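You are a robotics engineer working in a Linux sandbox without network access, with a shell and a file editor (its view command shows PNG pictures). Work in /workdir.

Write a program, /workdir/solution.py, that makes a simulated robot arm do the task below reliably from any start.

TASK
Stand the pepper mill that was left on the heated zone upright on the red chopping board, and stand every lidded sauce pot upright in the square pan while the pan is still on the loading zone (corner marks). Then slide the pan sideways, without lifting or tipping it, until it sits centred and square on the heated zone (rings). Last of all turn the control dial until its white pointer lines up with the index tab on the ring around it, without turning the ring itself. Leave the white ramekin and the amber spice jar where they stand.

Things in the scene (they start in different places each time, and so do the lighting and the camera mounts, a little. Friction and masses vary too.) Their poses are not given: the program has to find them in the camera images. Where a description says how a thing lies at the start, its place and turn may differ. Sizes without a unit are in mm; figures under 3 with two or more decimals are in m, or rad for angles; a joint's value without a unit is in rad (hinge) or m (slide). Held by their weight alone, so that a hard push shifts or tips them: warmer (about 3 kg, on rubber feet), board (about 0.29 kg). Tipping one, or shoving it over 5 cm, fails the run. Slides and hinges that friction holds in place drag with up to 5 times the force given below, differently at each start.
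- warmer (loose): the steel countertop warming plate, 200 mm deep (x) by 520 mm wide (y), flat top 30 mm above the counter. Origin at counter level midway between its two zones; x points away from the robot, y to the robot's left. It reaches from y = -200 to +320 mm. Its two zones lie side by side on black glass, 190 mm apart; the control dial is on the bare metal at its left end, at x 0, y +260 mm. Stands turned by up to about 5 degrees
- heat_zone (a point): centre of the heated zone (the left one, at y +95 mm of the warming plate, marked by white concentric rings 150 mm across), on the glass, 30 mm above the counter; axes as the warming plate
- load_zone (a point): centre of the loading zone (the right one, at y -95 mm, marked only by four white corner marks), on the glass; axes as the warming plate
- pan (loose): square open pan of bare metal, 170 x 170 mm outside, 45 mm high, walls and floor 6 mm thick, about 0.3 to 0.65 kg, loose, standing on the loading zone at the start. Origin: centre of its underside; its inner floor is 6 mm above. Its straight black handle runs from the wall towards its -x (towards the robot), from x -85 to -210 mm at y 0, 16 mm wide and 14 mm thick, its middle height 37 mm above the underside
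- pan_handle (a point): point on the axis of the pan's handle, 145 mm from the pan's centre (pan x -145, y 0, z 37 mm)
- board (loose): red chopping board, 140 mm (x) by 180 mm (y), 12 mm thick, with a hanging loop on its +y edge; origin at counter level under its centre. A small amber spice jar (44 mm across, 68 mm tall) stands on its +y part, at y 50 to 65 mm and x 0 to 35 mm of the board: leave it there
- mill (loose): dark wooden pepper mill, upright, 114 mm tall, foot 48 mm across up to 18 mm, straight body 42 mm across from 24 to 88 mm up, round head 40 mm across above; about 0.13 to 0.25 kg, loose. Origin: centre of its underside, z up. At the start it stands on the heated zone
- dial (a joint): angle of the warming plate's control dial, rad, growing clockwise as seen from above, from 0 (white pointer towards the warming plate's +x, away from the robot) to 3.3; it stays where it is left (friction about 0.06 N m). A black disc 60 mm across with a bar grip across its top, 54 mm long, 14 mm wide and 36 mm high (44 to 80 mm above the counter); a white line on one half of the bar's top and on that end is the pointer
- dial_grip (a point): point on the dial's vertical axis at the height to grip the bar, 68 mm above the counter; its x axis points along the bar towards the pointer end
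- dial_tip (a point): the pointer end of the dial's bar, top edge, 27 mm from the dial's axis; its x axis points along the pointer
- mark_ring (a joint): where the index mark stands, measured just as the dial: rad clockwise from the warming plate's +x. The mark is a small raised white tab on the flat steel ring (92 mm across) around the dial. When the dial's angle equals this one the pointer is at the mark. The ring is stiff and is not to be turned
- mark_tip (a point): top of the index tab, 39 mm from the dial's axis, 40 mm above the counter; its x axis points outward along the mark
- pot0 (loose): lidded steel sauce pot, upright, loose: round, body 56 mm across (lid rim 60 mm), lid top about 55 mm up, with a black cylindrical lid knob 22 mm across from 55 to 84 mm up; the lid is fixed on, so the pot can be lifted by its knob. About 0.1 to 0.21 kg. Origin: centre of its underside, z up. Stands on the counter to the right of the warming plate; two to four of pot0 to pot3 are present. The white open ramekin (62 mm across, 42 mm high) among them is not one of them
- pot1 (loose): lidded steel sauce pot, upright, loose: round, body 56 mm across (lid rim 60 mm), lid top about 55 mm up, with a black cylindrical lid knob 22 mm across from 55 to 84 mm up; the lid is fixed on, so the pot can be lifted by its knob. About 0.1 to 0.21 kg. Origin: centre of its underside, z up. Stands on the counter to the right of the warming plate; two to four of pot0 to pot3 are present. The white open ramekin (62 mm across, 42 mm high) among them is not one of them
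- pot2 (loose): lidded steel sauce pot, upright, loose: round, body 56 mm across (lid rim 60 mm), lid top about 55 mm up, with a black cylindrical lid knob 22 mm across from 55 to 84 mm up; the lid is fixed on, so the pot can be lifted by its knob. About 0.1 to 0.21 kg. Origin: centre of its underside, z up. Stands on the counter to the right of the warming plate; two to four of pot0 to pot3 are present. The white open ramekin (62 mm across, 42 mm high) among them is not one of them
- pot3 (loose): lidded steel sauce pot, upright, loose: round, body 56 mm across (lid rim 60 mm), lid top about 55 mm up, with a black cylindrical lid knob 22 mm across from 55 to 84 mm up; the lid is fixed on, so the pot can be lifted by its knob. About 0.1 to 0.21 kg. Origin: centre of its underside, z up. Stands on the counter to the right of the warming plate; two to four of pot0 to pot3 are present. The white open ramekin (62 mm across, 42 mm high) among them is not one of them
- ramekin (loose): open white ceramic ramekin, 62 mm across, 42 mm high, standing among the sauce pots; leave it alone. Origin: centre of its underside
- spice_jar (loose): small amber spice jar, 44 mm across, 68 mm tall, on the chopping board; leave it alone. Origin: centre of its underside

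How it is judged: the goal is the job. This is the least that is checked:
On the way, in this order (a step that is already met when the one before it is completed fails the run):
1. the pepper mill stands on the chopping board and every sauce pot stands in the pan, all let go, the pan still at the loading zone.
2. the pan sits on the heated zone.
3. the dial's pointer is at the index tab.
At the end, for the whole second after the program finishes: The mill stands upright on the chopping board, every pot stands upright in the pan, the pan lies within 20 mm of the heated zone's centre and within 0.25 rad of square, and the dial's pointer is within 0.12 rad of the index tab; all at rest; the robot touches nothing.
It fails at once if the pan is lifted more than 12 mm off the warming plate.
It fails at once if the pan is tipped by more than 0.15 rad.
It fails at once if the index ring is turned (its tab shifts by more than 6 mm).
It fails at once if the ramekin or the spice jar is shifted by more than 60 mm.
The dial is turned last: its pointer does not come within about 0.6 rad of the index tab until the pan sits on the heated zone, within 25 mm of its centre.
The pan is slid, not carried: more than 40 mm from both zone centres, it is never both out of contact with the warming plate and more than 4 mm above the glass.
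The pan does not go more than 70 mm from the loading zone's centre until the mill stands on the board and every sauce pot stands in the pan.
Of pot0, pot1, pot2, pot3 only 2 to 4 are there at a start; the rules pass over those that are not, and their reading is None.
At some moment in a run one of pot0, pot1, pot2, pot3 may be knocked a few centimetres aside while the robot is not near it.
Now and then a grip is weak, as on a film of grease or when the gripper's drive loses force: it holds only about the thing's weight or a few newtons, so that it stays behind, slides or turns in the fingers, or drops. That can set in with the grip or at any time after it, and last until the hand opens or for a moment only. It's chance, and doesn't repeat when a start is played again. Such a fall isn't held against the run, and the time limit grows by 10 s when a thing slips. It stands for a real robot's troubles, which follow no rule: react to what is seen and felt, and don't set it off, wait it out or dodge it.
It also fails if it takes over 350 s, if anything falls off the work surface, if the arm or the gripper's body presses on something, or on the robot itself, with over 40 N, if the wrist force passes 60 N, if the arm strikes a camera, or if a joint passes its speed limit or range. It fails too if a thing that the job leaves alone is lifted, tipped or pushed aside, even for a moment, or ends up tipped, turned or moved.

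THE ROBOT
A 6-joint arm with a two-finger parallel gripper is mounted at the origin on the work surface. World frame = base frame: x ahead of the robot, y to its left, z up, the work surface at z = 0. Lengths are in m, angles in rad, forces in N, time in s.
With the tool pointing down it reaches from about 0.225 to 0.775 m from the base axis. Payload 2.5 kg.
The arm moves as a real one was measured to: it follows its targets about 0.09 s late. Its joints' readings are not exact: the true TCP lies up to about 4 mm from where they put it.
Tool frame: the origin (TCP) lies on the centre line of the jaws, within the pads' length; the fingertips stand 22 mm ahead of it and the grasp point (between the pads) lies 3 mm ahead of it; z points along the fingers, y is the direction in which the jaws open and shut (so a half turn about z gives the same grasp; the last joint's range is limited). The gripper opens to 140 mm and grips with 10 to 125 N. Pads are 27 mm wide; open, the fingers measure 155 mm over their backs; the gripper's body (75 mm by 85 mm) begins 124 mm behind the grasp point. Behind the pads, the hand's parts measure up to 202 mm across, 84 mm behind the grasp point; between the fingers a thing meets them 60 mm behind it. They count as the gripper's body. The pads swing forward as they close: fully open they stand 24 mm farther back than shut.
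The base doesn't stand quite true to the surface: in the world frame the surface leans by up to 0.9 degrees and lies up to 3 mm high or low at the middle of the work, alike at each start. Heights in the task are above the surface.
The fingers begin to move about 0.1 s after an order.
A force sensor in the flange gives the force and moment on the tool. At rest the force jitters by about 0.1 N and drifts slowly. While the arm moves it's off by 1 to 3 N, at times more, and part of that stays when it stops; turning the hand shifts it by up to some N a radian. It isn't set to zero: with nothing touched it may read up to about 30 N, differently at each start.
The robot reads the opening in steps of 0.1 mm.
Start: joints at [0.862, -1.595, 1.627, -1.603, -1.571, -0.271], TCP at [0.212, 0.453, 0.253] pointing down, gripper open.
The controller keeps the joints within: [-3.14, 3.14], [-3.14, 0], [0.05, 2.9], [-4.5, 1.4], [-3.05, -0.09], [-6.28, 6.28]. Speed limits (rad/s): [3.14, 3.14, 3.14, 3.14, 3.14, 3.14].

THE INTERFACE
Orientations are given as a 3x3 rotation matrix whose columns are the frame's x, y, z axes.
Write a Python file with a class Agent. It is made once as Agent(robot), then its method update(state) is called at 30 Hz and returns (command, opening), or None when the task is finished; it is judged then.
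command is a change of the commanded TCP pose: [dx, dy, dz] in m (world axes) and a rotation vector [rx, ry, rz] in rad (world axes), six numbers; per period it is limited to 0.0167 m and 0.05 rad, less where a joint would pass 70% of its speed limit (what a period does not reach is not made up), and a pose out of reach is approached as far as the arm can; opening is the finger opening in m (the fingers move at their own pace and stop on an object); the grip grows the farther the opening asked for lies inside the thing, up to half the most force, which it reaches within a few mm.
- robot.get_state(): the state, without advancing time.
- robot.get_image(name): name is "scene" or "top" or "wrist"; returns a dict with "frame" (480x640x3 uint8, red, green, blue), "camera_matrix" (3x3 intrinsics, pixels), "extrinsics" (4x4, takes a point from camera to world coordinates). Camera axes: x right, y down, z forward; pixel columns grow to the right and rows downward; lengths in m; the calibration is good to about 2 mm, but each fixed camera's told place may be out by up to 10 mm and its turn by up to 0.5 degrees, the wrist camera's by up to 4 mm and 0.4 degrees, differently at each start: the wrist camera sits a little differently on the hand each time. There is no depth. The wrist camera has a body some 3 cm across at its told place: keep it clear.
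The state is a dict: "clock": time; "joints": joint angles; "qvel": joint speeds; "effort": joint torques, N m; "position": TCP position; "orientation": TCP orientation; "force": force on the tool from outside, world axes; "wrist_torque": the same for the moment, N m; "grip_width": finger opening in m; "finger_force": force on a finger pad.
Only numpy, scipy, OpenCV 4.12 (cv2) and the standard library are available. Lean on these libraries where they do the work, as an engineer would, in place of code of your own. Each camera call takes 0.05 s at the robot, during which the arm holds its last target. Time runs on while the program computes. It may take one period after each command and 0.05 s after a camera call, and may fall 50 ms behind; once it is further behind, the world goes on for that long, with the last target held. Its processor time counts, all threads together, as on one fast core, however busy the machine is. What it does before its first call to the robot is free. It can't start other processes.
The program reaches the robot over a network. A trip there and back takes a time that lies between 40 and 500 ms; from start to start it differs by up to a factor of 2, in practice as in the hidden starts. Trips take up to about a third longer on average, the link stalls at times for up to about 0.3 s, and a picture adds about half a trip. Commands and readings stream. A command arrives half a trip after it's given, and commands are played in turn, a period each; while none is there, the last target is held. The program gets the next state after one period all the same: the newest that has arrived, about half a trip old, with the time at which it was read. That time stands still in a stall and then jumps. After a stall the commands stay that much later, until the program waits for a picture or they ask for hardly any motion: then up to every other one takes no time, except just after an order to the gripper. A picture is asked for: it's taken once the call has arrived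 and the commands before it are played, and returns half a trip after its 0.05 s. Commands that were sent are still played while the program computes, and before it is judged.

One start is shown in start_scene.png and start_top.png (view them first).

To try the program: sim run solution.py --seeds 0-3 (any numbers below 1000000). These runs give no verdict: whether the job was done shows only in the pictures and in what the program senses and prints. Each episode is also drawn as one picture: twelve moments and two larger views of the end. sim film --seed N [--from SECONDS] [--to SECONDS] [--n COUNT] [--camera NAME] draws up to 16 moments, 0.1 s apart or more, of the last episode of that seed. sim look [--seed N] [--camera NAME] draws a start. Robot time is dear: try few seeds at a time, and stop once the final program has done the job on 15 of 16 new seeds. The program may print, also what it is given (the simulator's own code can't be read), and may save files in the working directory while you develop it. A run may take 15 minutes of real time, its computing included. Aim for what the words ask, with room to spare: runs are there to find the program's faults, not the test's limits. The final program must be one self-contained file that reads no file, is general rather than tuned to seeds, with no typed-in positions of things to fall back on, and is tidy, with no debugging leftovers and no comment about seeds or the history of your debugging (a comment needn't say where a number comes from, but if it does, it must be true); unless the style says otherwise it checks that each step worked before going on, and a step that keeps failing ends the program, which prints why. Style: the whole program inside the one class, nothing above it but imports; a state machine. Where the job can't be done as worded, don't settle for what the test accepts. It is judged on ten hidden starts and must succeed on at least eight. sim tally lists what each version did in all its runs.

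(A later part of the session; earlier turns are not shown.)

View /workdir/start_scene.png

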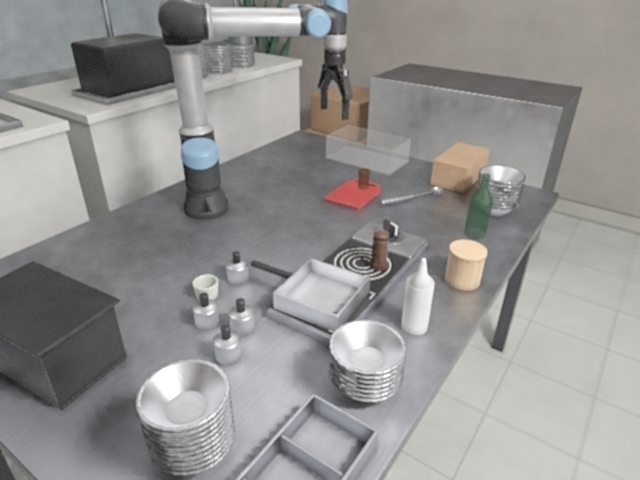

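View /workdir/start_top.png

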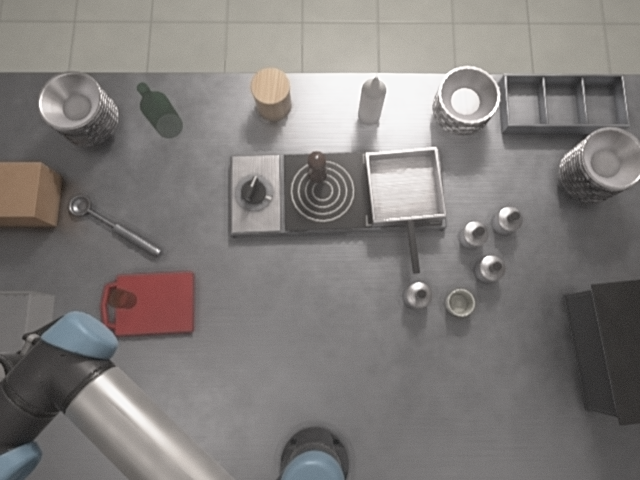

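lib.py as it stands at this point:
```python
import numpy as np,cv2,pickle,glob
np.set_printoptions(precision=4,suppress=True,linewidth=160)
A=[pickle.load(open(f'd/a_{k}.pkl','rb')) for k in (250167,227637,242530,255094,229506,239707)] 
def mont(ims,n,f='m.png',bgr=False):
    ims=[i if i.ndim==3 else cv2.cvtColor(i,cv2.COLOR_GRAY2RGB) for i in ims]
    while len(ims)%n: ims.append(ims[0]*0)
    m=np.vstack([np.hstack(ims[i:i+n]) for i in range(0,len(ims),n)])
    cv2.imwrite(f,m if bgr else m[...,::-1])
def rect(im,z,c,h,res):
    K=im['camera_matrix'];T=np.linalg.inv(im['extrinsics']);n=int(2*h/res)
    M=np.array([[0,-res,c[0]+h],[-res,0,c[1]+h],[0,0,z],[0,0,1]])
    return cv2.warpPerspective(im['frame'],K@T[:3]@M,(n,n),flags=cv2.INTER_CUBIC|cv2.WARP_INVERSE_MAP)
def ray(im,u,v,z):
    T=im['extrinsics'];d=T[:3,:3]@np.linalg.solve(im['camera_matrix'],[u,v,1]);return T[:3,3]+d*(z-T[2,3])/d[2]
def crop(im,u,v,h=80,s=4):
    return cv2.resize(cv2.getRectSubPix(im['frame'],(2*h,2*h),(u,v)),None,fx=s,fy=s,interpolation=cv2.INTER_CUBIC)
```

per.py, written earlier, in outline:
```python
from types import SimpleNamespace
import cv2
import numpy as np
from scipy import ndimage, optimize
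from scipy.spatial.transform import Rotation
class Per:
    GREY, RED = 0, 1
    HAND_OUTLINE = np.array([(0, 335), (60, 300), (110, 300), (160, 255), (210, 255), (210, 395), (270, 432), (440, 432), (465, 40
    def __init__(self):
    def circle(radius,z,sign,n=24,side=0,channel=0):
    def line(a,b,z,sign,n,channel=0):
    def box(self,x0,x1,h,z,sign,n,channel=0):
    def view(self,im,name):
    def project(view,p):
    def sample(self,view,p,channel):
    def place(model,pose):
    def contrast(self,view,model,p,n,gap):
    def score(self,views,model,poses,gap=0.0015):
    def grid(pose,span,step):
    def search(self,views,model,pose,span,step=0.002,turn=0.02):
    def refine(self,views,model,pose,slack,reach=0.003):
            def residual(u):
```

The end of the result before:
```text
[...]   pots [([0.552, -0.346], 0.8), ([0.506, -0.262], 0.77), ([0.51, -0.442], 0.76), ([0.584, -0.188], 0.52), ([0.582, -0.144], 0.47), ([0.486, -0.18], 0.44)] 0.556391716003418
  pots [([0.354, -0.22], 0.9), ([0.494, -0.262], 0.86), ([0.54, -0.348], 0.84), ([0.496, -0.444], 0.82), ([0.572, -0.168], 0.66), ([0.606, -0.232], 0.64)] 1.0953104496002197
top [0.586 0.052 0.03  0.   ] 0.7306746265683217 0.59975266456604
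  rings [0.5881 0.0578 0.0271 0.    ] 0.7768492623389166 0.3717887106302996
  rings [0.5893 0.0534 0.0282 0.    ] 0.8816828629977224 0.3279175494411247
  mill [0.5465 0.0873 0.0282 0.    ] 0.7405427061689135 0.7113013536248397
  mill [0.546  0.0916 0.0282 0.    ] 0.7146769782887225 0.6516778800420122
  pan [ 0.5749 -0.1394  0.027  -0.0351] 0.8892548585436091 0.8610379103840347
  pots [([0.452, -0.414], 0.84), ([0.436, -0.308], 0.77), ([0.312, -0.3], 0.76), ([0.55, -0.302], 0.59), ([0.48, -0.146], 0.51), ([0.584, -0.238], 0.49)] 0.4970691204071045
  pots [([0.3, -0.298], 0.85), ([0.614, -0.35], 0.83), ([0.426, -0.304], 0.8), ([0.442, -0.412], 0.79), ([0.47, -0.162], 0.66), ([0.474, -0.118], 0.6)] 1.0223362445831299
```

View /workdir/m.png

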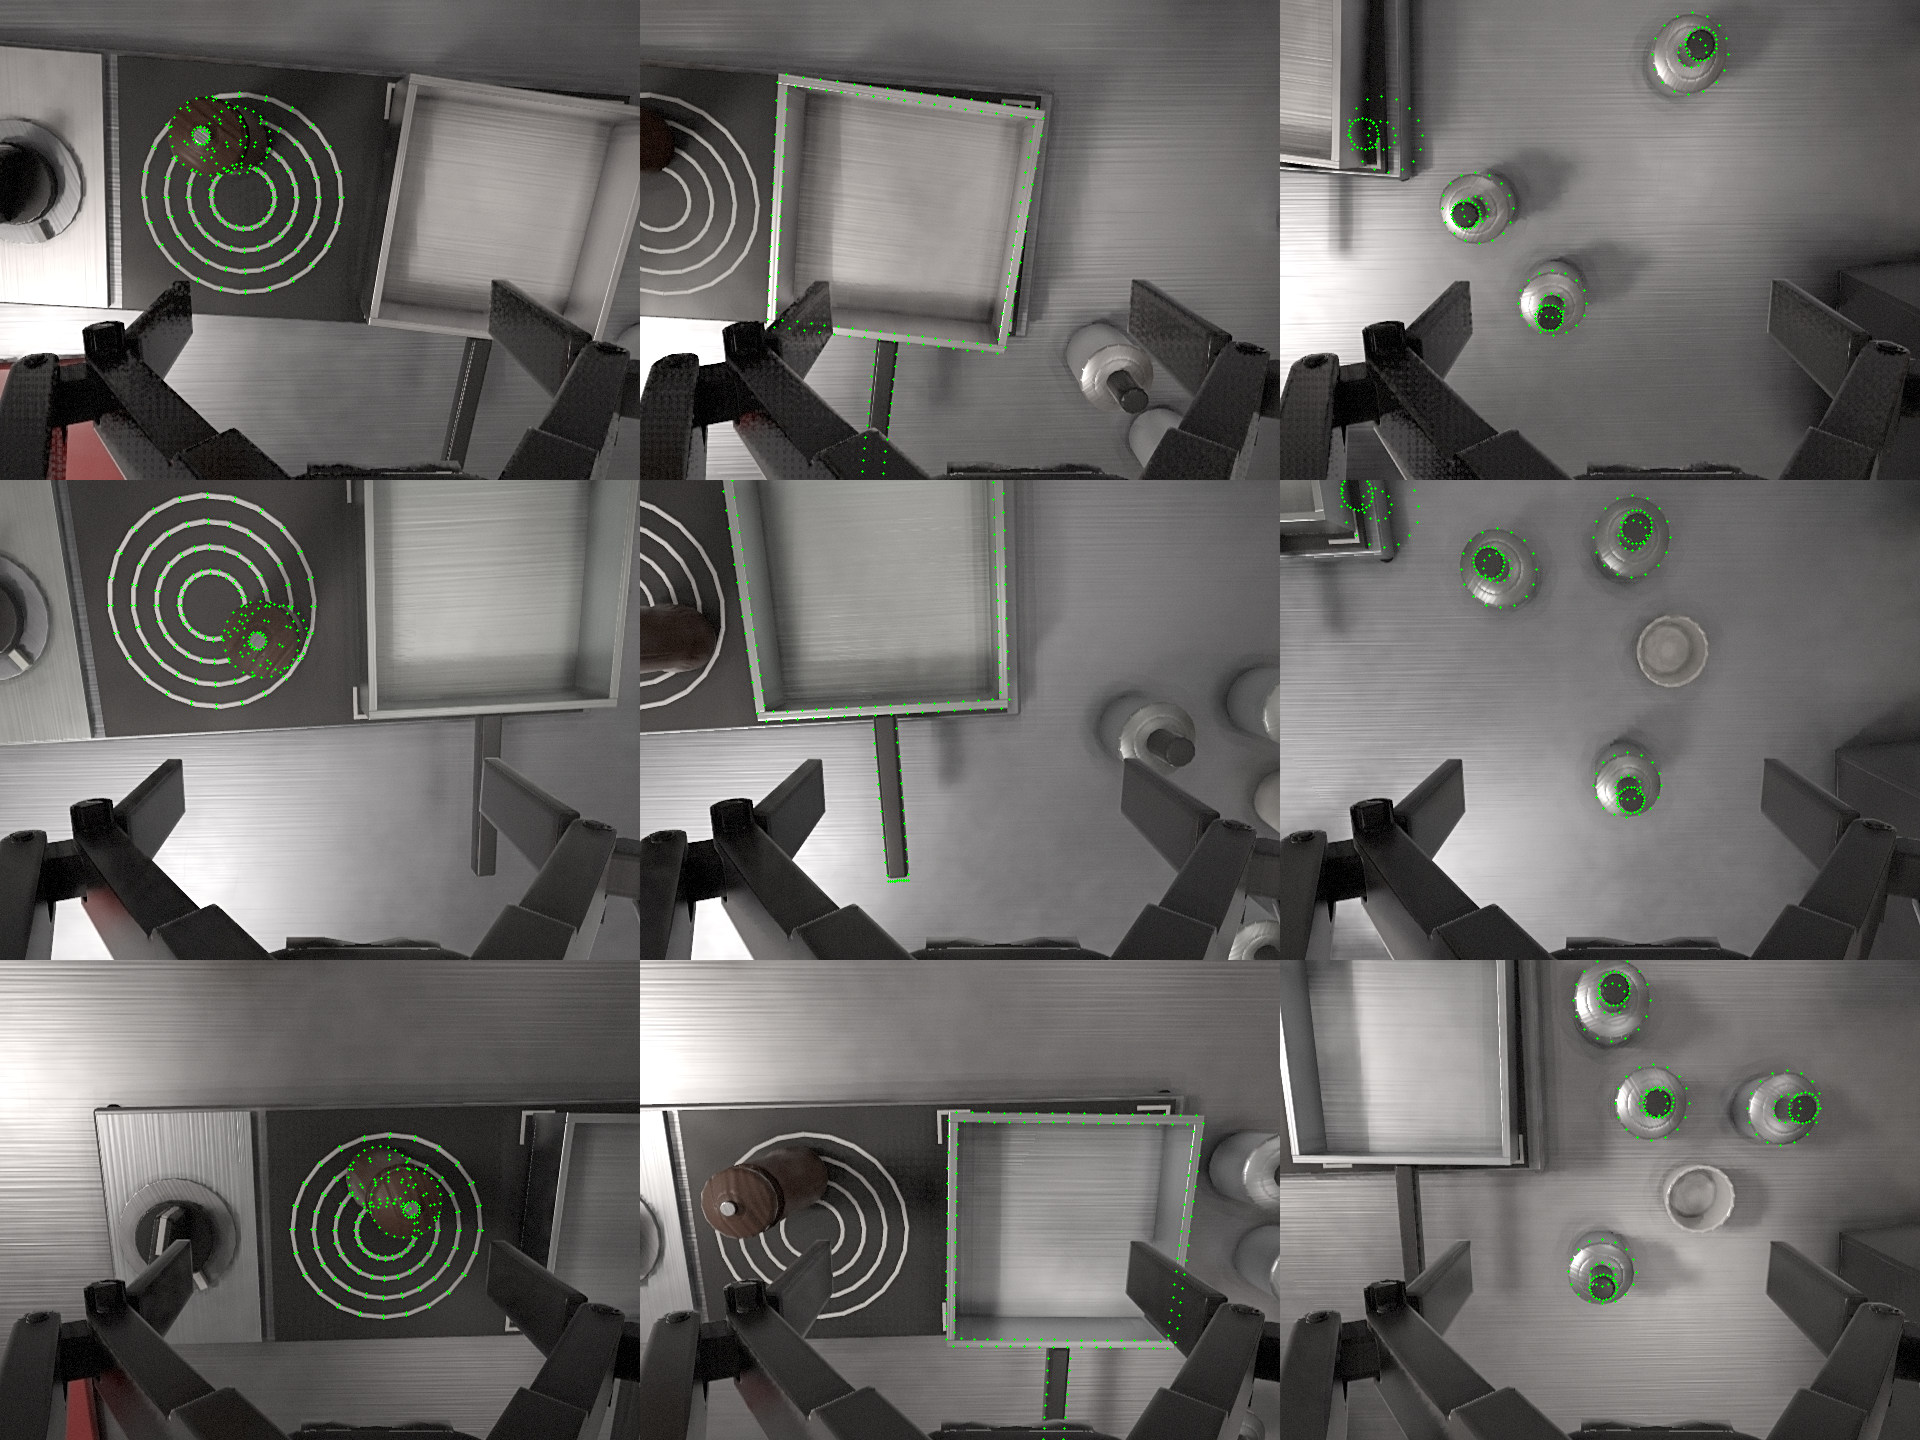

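```bash
cd /workdir; cat per.py base.txt > probe2.py; cat >> probe2.py <<'E'
    def look(s,p,yaw,h,off=(0,0)):
        c=np.array([np.cos(yaw),np.sin(yaw)]);n=np.array([-c[1],c[0]])
        xy=p[:2]-c*(0.05+off[0])-n*off[1]
        yield from s.move((*xy,p[2]+h),yaw); yield from s.snap()
        return s.P.view(s.log[-1],'wrist')
    def touch(s,xy,z0):
        yield from s.move((*xy,z0),0); yield from s.wait(0.8); f0=s.s['force'].copy()
        for i in range(40):
            s.p[2]-=0.0007; yield [0,0,-0.0007,0,0,0],s.o
            yield from s.wait(0.5)
            f=s.s['force']-f0
            if f[2]>1: print('touch',s.p,s.s['position'],f)
            if f[2]>14: break
    def run(s):
        P=s.P=Per()
        yield from s.snap('top')
        p,_=P.search([P.view(s.log[0],'top')],P.rings[::3],(0.55,0.1,0.03,0),(.2,.25,0,0),0.002)
        for yaw,h,off in [(np.pi/2,.15,(0,0)),(np.pi/2,.24,(0.02,0.15)),(0,.24,(0.02,-0.15)),(0,.24,(0.02,0.15)),(0,.13,(0,0)),(-np.pi/2,.15,(0,0)),(-2.8,.15,(0,0)),(-np.pi/2,.24,(0.05,0))]:
            v=yield from s.look(p,yaw,h,off)
        q,_=P.search([v],P.rings,p,(.03,.03,0,0))
        m,_=P.search([v],P.mill,q,(.08,.08,0,0))
        v=yield from s.look(m,0,0.15)
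        m,_=P.search([v],P.mill,m,(.02,.02,0,0)); print(q,m)
        d=q[:2]-m[:2]; xy=q[:2]+d/np.linalg.norm(d)*0.05
        s.o=0
        yield from s.move((*xy,0.2),0)
        yield from s.touch(xy,0.062)
        yield from s.move((*xy,0.2),0)
        v=yield from s.look(m,0,0.15)
        s.o=0.075
        yield from s.move((*m[:2],0.18),0); yield from s.snap()
        yield from s.move((*m[:2],0.107),0); yield from s.snap()
        s.o=0.046; yield from s.wait(1)
        for o in (0.044,0.043,.042,.0415,.041,.0405,.04,.039,.038,.036,.03,.04,.041):
            s.o=o; yield from s.wait(0.6); print(o,s.s['grip_width'],s.s['finger_force'],s.s['force'])
        s.o=0.04
        yield from s.snap()
        yield from s.move((*m[:2],0.127),0); yield from s.snap();print(s.s['grip_width'],s.s['finger_force'],s.s['force'])
        yield from s.touch(m[:2],0.11)
        s.save('b')
E
time sim run probe2.py --seeds 0,4
```

```text
seed 0: ran (54.54 s, 0.63 s of it while the program computed)
  peaks (forces smoothed over 0.04 s; joint_speed as a share of its limit): {'wrist_N': 16.34, 'joint_speed': 0.45}
  printed:
    [0.586 0.116 0.03  0.   ] [0.628 0.116 0.03  0.   ]
    touch [0.536  0.116  0.0536] [0.5361 0.116  0.0538] [-1.4433  0.3652  4.8629]
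    touch [0.536  0.116  0.0529] [0.5361 0.1161 0.0537] [-6.655   0.258  15.3391]
    0.044 0.044004 0.1607138430699706 [ 6.4024  1.9307 -7.5039]
    0.043 0.042978 0.23895378224551678 [ 6.6791  1.9177 -7.3955]
    0.042 0.042294000000000005 6.606317237019539 [ 6.1124  2.3668 -6.4049]
    0.0415 0.041952 11.554527282714844 [ 6.0349  2.5678 -5.8587]
    0.041 0.04161 17.102816998958588 [ 5.6785  2.7725 -5.2874]
    0.0405 0.041382 23.108233861858025 [ 5.6146  2.7719 -4.8208]
    0.04 0.04104 29.36682073865086 [ 5.5225  2.5431 -4.3459]
    0.039 0.040584 42.297572940588 [ 5.0325  2.5649 -3.5551]
    0.038 0.040014 55.54503969848156 [ 4.8316  2.4542 -2.8544]
    0.036 0.039786 61.08056075870991 [ 4.7564  2.4708 -2.573 ]
    0.03 0.039786 61.083933636546135 [ 4.6893  2.311  -2.4891]
    0.04 0.040356 46.263686791062355 [ 5.3989  2.3565 -3.8144]
    0.041 0.041268 25.882574915885925 [ 5.905   2.3169 -5.1025]
    0.04104 29.14879670832306 [  5.9856   1.5287 -10.2697]
    touch [0.628  0.116  0.1072] [0.628  0.116  0.1074] [-1.0541 -0.168   4.2442]
    touch [0.628  0.116  0.1065] [0.6282 0.116  0.1072] [-2.8058 -0.4218 10.1161]
    touch [0.628  0.116  0.1058] [0.6285 0.116  0.1071] [-4.1062 -0.8321 16.1052]
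    b 250167
seed 4: ran (68.3 s, 0.8 s of it while the program computed)
  peaks (forces smoothed over 0.04 s; joint_speed as a share of its limit): {'wrist_N': 20.58, 'joint_speed': 0.7}
  printed:
    [0.676 0.026 0.03  0.   ] [0.62  0.044 0.03  0.   ]
    touch [0.7236 0.0107 0.0585] [0.7137 0.0116 0.053 ] [-2.1231  0.3372  5.5222]
    touch [0.7236 0.0107 0.0578] [0.7138 0.0116 0.0528] [-5.6264  0.6355 11.9411]
    touch [0.7236 0.0107 0.0571] [0.7138 0.0117 0.0527] [-9.1863  0.9909 18.5847]
    0.044 0.044004 0.3877497185021639 [-6.0663  0.7876 -0.8049]
    0.043 0.042978 0.420721722766757 [-5.9129  0.9031 -0.796 ]
    0.042 0.042294000000000005 7.291823476552963 [-6.2153  1.1291  0.4964]
    0.0415 0.041952 12.483859062194824 [-6.4278  1.1023  0.8623]
    0.041 0.04161 17.320360243320465 [-5.8251 -0.4712 -0.1598]
    0.0405 0.041382 24.30800288915634 [-5.9443  1.2488  0.1946]
    0.04 0.041154 31.150842905044556 [-6.0825  1.3144  0.4089]
    0.039 0.040698000000000005 45.085079439450055 [-6.2292  1.3111  0.713 ]
    0.038 0.040698000000000005 45.084409010087256 [-6.3335  1.1487  0.6416]
    0.036 0.040698000000000005 42.183772871503606 [-6.1957  1.2784  0.794 ]
    0.03 0.040698000000000005 42.18485186909675 [-6.2097  1.1559  0.6461]
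    0.04 0.040698000000000005 42.18469694707892 [-6.2499  1.1588  0.5966]
    0.041 0.041268 28.193742334842682 [-5.7496  1.2236 -0.1901]
    0.041154 31.014128923416138 [-5.623   2.2167 -4.1705]
    touch [0.62   0.044  0.1072] [0.61   0.0449 0.1013] [-0.5267 -0.3122  3.1521]
    touch [0.62   0.044  0.1065] [0.6102 0.0449 0.1009] [-0.5714 -0.1477  5.486 ]
    touch [0.62   0.044  0.1058] [0.6102 0.0449 0.1002] [-0.0635 -0.3498  5.6537]
    touch [0.62   0.044  0.1051] [0.6102 0.0449 0.0995] [-0.1198 -0.2796  5.7134]
    touch [0.62   0.044  0.1044] [0.6103 0.0449 0.0988] [ 0.4552 -0.4505  5.6068]
    touch [0.62   0.044  0.1037] [0.6103 0.0449 0.0981] [ 0.361  -0.5403  5.6442]
    touch [0.62  0.044 0.103] [0.6103 0.0449 0.0974] [ 0.1607 -0.3188  5.5104]
    touch [0.62   0.044  0.1023] [0.6103 0.0449 0.0967] [ 0.4989 -0.2941  5.5096]
    touch [0.62   0.044  0.1016] [0.6103 0.0449 0.096 ] [ 0.309  -0.3938  5.5249]
    touch [0.62   0.044  0.1009] [0.6103 0.0449 0.0953] [ 0.3012 -0.4894  5.6712]
    touch [0.62   0.044  0.1002] [0.6103 0.0449 0.0946] [ 0.291  -0.4819  6.2414]
    touch [0.62   0.044  0.0995] [0.6103 0.0448 0.0939] [ 0.6599 -0.5093  6.5693]
    touch [0.62   0.044  0.0988] [0.6103 0.0448 0.0932] [ 0.3134 -0.4337  6.3361]
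    touch [0.62   0.044  0.0981] [0.6103 0.0448 0.0926] [ 0.1433 -0.6097  6.2811]
    touch [0.62   0.044  0.0974] [0.6103 0.0448 0.0919] [ 0.0051 -0.5997  6.347 ]
    touch [0.62   0.044  0.0967] [0.6103 0.0448 0.0912] [-0.1446 -0.6633  6.1636]
    touch [0.62  0.044 0.096] [0.6103 0.0448 0.0905] [-0.0723 -0.89    6.184 ]
    touch [0.62   0.044  0.0953] [0.6103 0.0448 0.0898] [ 0.2788 -0.8329  6.1661]
    touch [0.62   0.044  0.0946] [0.6103 0.0448 0.0891] [ 0.185  -0.6982  6.4574]
    touch [0.62   0.044  0.0939] [0.6103 0.0448 0.0884] [ 0.2343 -0.6524  6.5252]
    touch [0.62   0.044  0.0932] [0.6103 0.0448 0.0877] [-0.1273 -0.888   6.7815]
    touch [0.62   0.044  0.0925] [0.6104 0.0448 0.087 ] [ 0.155  -0.5684  6.9711]
    touch [0.62   0.044  0.0918] [0.6104 0.0448 0.0863] [ 0.2568 -0.4987  6.9923]
    touch [0.62   0.044  0.0911] [0.6103 0.0448 0.0856] [ 0.5169 -0.5324  6.6446]
    touch [0.62   0.044  0.0904] [0.6103 0.0448 0.0849] [ 0.1721 -0.6499  6.919 ]
    touch [0.62   0.044  0.0897] [0.6103 0.0448 0.0842] [ 0.273  -0.6862  6.6366]
    touch [0.62  0.044 0.089] [0.6103 0.0448 0.0835] [ 0.1008 -0.6365  6.6379]
    touch [0.62   0.044  0.0883] [0.6103 0.0448 0.0828] [ 0.2971 -0.7983  6.3638]
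    touch [0.62   0.044  0.0876] [0.6103 0.0448 0.0821] [ 0.0135 -0.9168  6.5508]
    touch [0.62   0.044  0.0869] [0.6104 0.0448 0.0814] [-0.1493 -0.9287  6.807 ]
    touch [0.62   0.044  0.0862] [0.6103 0.0448 0.0807] [-0.0019 -1.2008  6.6773]
    touch [0.62   0.044  0.0855] [0.6103 0.0448 0.08  ] [ 0.1387 -1.3655  7.0787]
    touch [0.62   0.044  0.0848] [0.6104 0.0448 0.0793] [ 0.2816 -1.1276  6.9587]
    touch [0.62   0.044  0.0841] [0.6104 0.0448 0.0786] [ 0.2655 -1.0241  6.7623]
    touch [0.62   0.044  0.0834] [0.6104 0.0448 0.0779] [ 0.4351 -0.9429  6.6167]
    touch [0.62   0.044  0.0827] [0.6103 0.0448 0.0772] [ 0.2984 -1.0018  6.7404]
    touch [0.62  0.044 0.082] [0.6104 0.0448 0.0765] [ 0.3965 -1.1603  6.5396]
    b 229506
seed 0 drawn, picture: /workdir/pics/film_9_0.png
seed 4 drawn, picture: /workdir/pics/film_9_4.png
2 run

real	1m38.753s
user	0m0.023s
sys	0m0.013s
```

```bash
cd /workdir; cat > t2.py <<'E'
from lib import *; from per import *; import time
P=Per(); out=[]
for k in (250167,229506):
    a=pickle.load(open(f'd/b_{k}.pkl','rb'))
    V=[P.view(i,i['name']) for i in a]
    p,s=P.search([V[0]],P.rings[::3],(0.55,0.1,0.03,0),(.2,.25,0,0),0.002)
    Q=[]
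    for v in V[1:9]:
        q,s=P.search([v],P.rings,p,(.024,.024,0.004,0)); q,s=P.refine([v],P.rings,q,(.005,.005,.01,0)); print('  rings',q,s,P.res,P.project(v,q[:3])); Q.append(q[:3])
    C=[(q-v.T[:3,3])@v.T[:3,:3] for q,v in zip(Q,V[1:])]
    for mode in (0,1,2):
      def res(x,raw=0):
        R=Rotation.from_rotvec(x[:3]).as_matrix()
        r=[]
        for c,v in zip(C,V[1:]):
            c=c*[1,1,1+x[9]*(mode>0)]
            if mode>1:
                r2=(c[0]**2+c[1]**2)/c[2]**2; c=c*[1,1,1+x[10]*r2]
            e=(v.T[:3,:3]@(R@c+x[3:6])+v.T[:3,3]-x[6:9])*1000
            r.append(e)
        r=np.array(r)
        return r if raw else np.r_[(r*[3,3,1]).ravel(),x[:3]/0.005,x[3:6]/0.003]
      f=optimize.least_squares(res,np.r_[np.zeros(6),Q[0],0,0]);print(mode,f.x);print(res(f.x,1).T.round(1))
    out+=[i['frame'] for i in a[9:]]
    print(len(a))
mont(out,3)
E
python3 t2.py
```

View /workdir/m.png

```text
  rings [0.5878 0.1126 0.0317 0.    ] 0.8595138473500136 0.33270219577699833 [313.0936 178.2379]
  rings [0.5866 0.1118 0.0336 0.    ] 0.7942952734175156 0.30069252705955185 [156.1804 152.2291]
  rings [0.5852 0.1132 0.0268 0.    ] 0.7933720725718202 0.3072900064441437 [475.9866 163.4764]
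  rings [0.5847 0.1159 0.0351 0.    ] 0.832550948915309 0.2674031049444422 [166.3495 163.9445]
  rings [0.5849 0.1139 0.0314 0.    ] 0.8292736853591984 0.301638149030627 [327.1301 195.8548]
  rings [0.5863 0.1165 0.0315 0.    ] 0.8522009390912411 0.32651143354266626 [341.1783 179.7252]
  rings [0.5886 0.1157 0.0315 0.    ] 0.8530439778339133 0.3165565554790521 [332.4004 165.7521]
  rings [0.5869 0.1168 0.0298 0.    ] 0.8418535884631481 0.33739421495118704 [334.9713 121.0398]
0 [ 0.002   0.0089  0.0037 -0.004  -0.0013 -0.0003  0.5869  0.1145  0.0314  0.      0.    ]
[[ 0.1 -0.2  0.1  0.2 -0.1  0.   0.1 -0.3]
 [ 0.1 -0.2 -1.5  1.2  0.3  0.  -0.1  0.1]
 [ 0.4  0.8 -3.   2.4  0.   0.4  0.3 -1.3]]
1 [ 0.0007  0.0091  0.0037 -0.004  -0.0012 -0.0003  0.5869  0.1145  0.0343 -0.0077  0.    ]
[[ 0.1 -0.2  0.2  0.2 -0.1  0.   0.1 -0.3]
 [ 0.1 -0.2 -1.5  1.2  0.3  0.1 -0.1  0.1]
 [ 0.1  1.1 -2.6  2.7 -0.3  0.1  0.  -1. ]]
2 [ 0.0005  0.0091  0.0037 -0.004  -0.0008 -0.0002  0.5869  0.1145  0.0364 -0.0143  0.0109]
[[ 0.1 -0.2  0.1  0.2 -0.1  0.   0.1 -0.3]
 [ 0.2 -0.3 -1.5  1.2  0.3  0.1 -0.1  0.1]
 [ 0.1  1.  -2.7  2.7 -0.4  0.1 -0.  -0.8]]
15
  rings [0.6773 0.0267 0.0271 0.    ] 0.9399875736852247 0.2674232494250785 [335.3723 170.0679]
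  rings [0.6767 0.0256 0.0275 0.    ] 0.9209226699615206 0.25217883594586377 [184.1051 147.0902]
  rings [0.6787 0.0247 0.0226 0.    ] 0.8728133533263677 0.2611446978532826 [475.3546 130.3794]
  rings [0.6772 0.027  0.0294 0.    ] 0.9418530776074306 0.3006948296111645 [160.5382 131.3734]
  rings [0.678  0.0255 0.0267 0.    ] 0.9283996332971158 0.1996789698608201 [323.1866 153.1507]
  rings [0.6765 0.0248 0.0268 0.    ] 0.9263666853593248 0.24875129331462123 [304.3391 178.9214]
  rings [0.6758 0.0256 0.0273 0.    ] 0.9276843390135179 0.2789021528076539 [321.8093 196.818 ]
  rings [0.677  0.0251 0.0253 0.    ] 0.9274843945712377 0.26940613706631245 [304.6795 120.2088]
0 [ 0.0019  0.0046  0.0059 -0.0023  0.0016  0.0003  0.677   0.0257  0.0265  0.      0.    ]
[[ 0.  -0.1  0.2  0.2  0.  -0.  -0.  -0.3]
 [ 0.  -0.2 -1.3  1.1  0.3  0.1 -0.2  0.2]
 [ 0.7  0.3 -3.   2.1  0.2  0.2  0.7 -1.2]]
1 [-0.0002  0.0049  0.0059 -0.0024  0.0017  0.0004  0.677   0.0257  0.031  -0.0118  0.    ]
[[ 0.  -0.   0.2  0.2 -0.  -0.  -0.  -0.3]
 [ 0.  -0.2 -1.3  1.1  0.3  0.1 -0.2  0.2]
 [ 0.3  0.7 -2.4  2.5 -0.5 -0.2  0.4 -0.8]]
2 [-0.0002  0.0049  0.0059 -0.0024  0.0018  0.0004  0.677   0.0256  0.0314 -0.0133  0.0024]
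[[ 0.  -0.   0.2  0.2 -0.  -0.  -0.  -0.3]
 [ 0.  -0.2 -1.3  1.1  0.3  0.1 -0.2  0.2]
 [ 0.4  0.7 -2.5  2.4 -0.5 -0.1  0.4 -0.7]]
15
```

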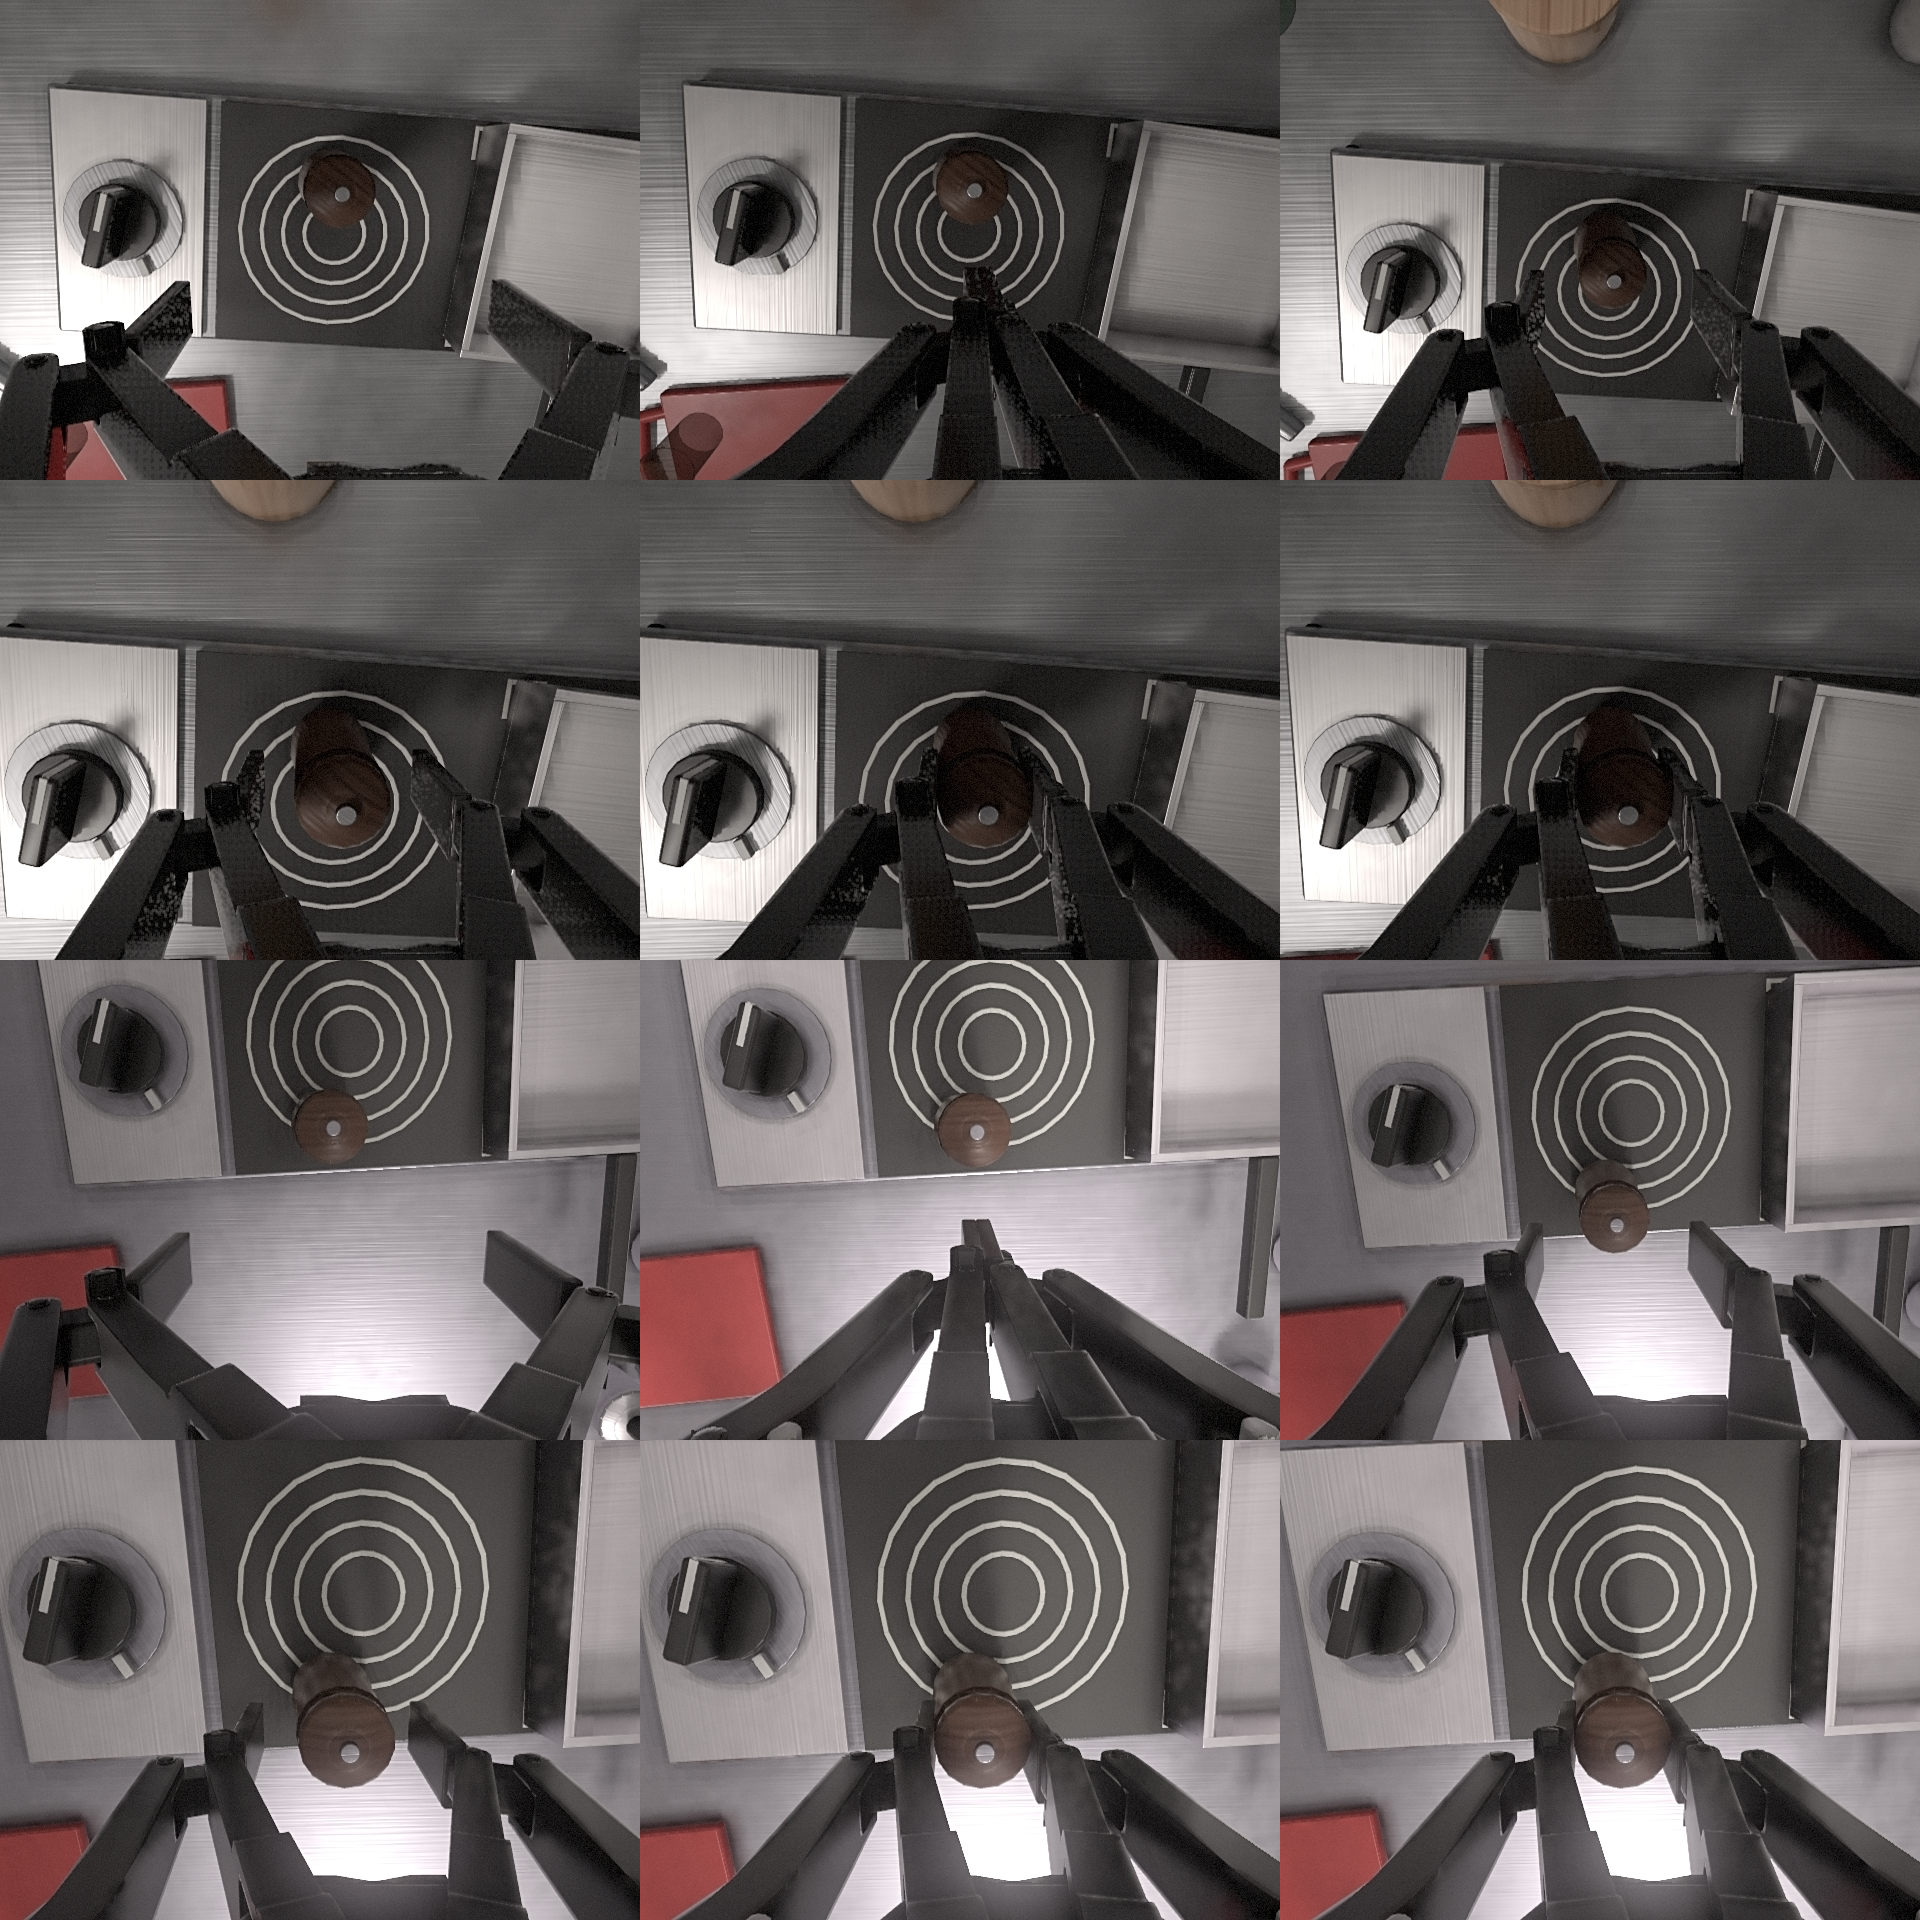

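```bash
cd /workdir; cat > t3.py <<'E'
from lib import *; from per import *; import time
P=Per(); out=[]
M=np.vstack([P.circle(r+s*0.0015,0,s,n=67) for r in (0.024,0.041,0.058,0.075) for s in (1,-1)])
for k in (250167,229506):
    a=pickle.load(open(f'd/b_{k}.pkl','rb'))
    V=[P.view(i,i['name']) for i in a]
    p,s=P.search([V[0]],P.rings[::3],(0.55,0.1,0.03,0),(.2,.25,0,0),0.002)
    F=[]
    for v in V[1:9]:
        q,s=P.search([v],P.rings,p,(.024,.024,0.004,0)); q,s=P.refine([v],P.rings,q,(.005,.005,.01,0))
        pp,n=P.place(M,q); sh=np.linspace(-.0015,.0015,31)
        c=np.nan_to_num(P.contrast(v,M,pp+sh[:,None,None]*n,n,.0005));kk=c.argmax(0);ok=(kk>0)&(kk<30)&(c.max(0)>5)
        t=P.project(v,pp+sh[kk,None]*n);ac=P.project(v,pp+.001*n)-P.project(v,pp);ac/=np.linalg.norm(ac,axis=1)[:,None]
        F.append((v,ok,t,ac))
    names='rx ry rz tx ty tz X Y Z lx ly scale f k1 cx cy wid'.split()
    for fr in ([],[9,10],[9,10,11],[9,10,11,13],[9,10,11,12,13,14,15]):
      idx=list(range(9))+fr+[16]
      def res(u):
        x=np.zeros(17);x[idx]=u
        R=Rotation.from_rotvec(x[:3]).as_matrix();r=[]
        m=M[:,:3]*(1+x[11]);m[:,:2]+=M[:,3:5]*M[:,5:6]*x[16];m[:,2]+=m[:,0]*x[9]+m[:,1]*x[10];m=m+x[6:9]
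        for v,ok,t,ac in F:
            c=((m-v.T[:3,3])@v.T[:3,:3]-x[3:6])@R;u2=c[:,:2]/c[:,2:]
            u2=u2*(1+x[13]*(u2**2).sum(1))[:,None]*v.K[0,0]*(1+x[12])+v.K[:2,2]+x[14:16]
            r.append(((u2-t)*ac).sum(1)[ok])
        return np.concatenate(r+[x[:3]/.005,x[3:6]/.003])
      u=np.zeros(len(idx));u[6:9]=q[:3]
      f=optimize.least_squares(res,u,loss='soft_l1',f_scale=.5,x_scale='jac');print(round(f.cost,1),{names[i]:round(float(x),4) for i,x in zip(idx,f.x)})
E
python3 t3.py
```

```text
351.6 {'rx': 0.0029, 'ry': 0.0095, 'rz': 0.0054, 'tx': -0.0043, 'ty': -0.0009, 'tz': -0.0002, 'X': 0.587, 'Y': 0.1147, 'Z': 0.0324, 'wid': 0.0003}
324.4 {'rx': 0.0032, 'ry': 0.0092, 'rz': 0.0053, 'tx': -0.0041, 'ty': -0.0008, 'tz': -0.0001, 'X': 0.587, 'Y': 0.1145, 'Z': 0.0325, 'lx': 0.0038, 'ly': 0.0212, 'wid': 0.0003}
261.3 {'rx': 0.0048, 'ry': 0.0093, 'rz': 0.005, 'tx': -0.0041, 'ty': -0.0002, 'tz': -0.0, 'X': 0.5871, 'Y': 0.1146, 'Z': 0.0338, 'lx': -0.0014, 'ly': 0.0167, 'scale': -0.0061, 'wid': 0.0003}
257.4 {'rx': 0.0044, 'ry': 0.0093, 'rz': 0.0049, 'tx': -0.0041, 'ty': -0.0003, 'tz': -0.0, 'X': 0.5871, 'Y': 0.1146, 'Z': 0.0343, 'lx': -0.0029, 'ly': 0.015, 'scale': -0.0065, 'k1': -0.0063, 'wid': 0.0003}
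255.9 {'rx': 0.0028, 'ry': 0.011, 'rz': 0.0052, 'tx': -0.0038, 'ty': -0.0003, 'tz': -0.0, 'X': 0.5871, 'Y': 0.1146, 'Z': 0.0335, 'lx': -0.0025, 'ly': 0.0126, 'scale': -0.0065, 'f': 0.0021, 'k1': -0.0091, 'cx': 1.2317, 'cy': 0.8553, 'wid': 0.0003}
363.0 {'rx': 0.0031, 'ry': 0.0059, 'rz': 0.0059, 'tx': -0.0027, 'ty': 0.0001, 'tz': 0.0094, 'X': 0.6769, 'Y': 0.0258, 'Z': 0.018, 'wid': 0.0002}
333.5 {'rx': 0.003, 'ry': 0.0054, 'rz': 0.0059, 'tx': -0.0025, 'ty': -0.0001, 'tz': 0.0102, 'X': 0.6769, 'Y': 0.0256, 'Z': 0.0173, 'lx': -0.0017, 'ly': 0.0222, 'wid': 0.0002}
294.8 {'rx': 0.0039, 'ry': 0.0056, 'rz': 0.0058, 'tx': -0.0026, 'ty': -0.0005, 'tz': 0.0136, 'X': 0.6769, 'Y': 0.0257, 'Z': 0.0149, 'lx': -0.0026, 'ly': 0.0184, 'scale': -0.0046, 'wid': 0.0002}
286.4 {'rx': 0.0051, 'ry': 0.006, 'rz': 0.0056, 'tx': -0.0028, 'ty': -0.0012, 'tz': 0.0184, 'X': 0.6769, 'Y': 0.0256, 'Z': 0.0095, 'lx': -0.0045, 'ly': 0.0217, 'scale': -0.0041, 'k1': 0.0085, 'wid': 0.0002}
260.2 {'rx': 0.0124, 'ry': 0.0132, 'rz': 0.0079, 'tx': -0.0011, 'ty': 0.0001, 'tz': 0.0123, 'X': 0.6769, 'Y': 0.0257, 'Z': 0.0201, 'lx': -0.0013, 'ly': 0.0096, 'scale': -0.0055, 'f': -0.0098, 'k1': 0.0163, 'cx': 5.4134, 'cy': -4.304, 'wid': 0.0002}
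```

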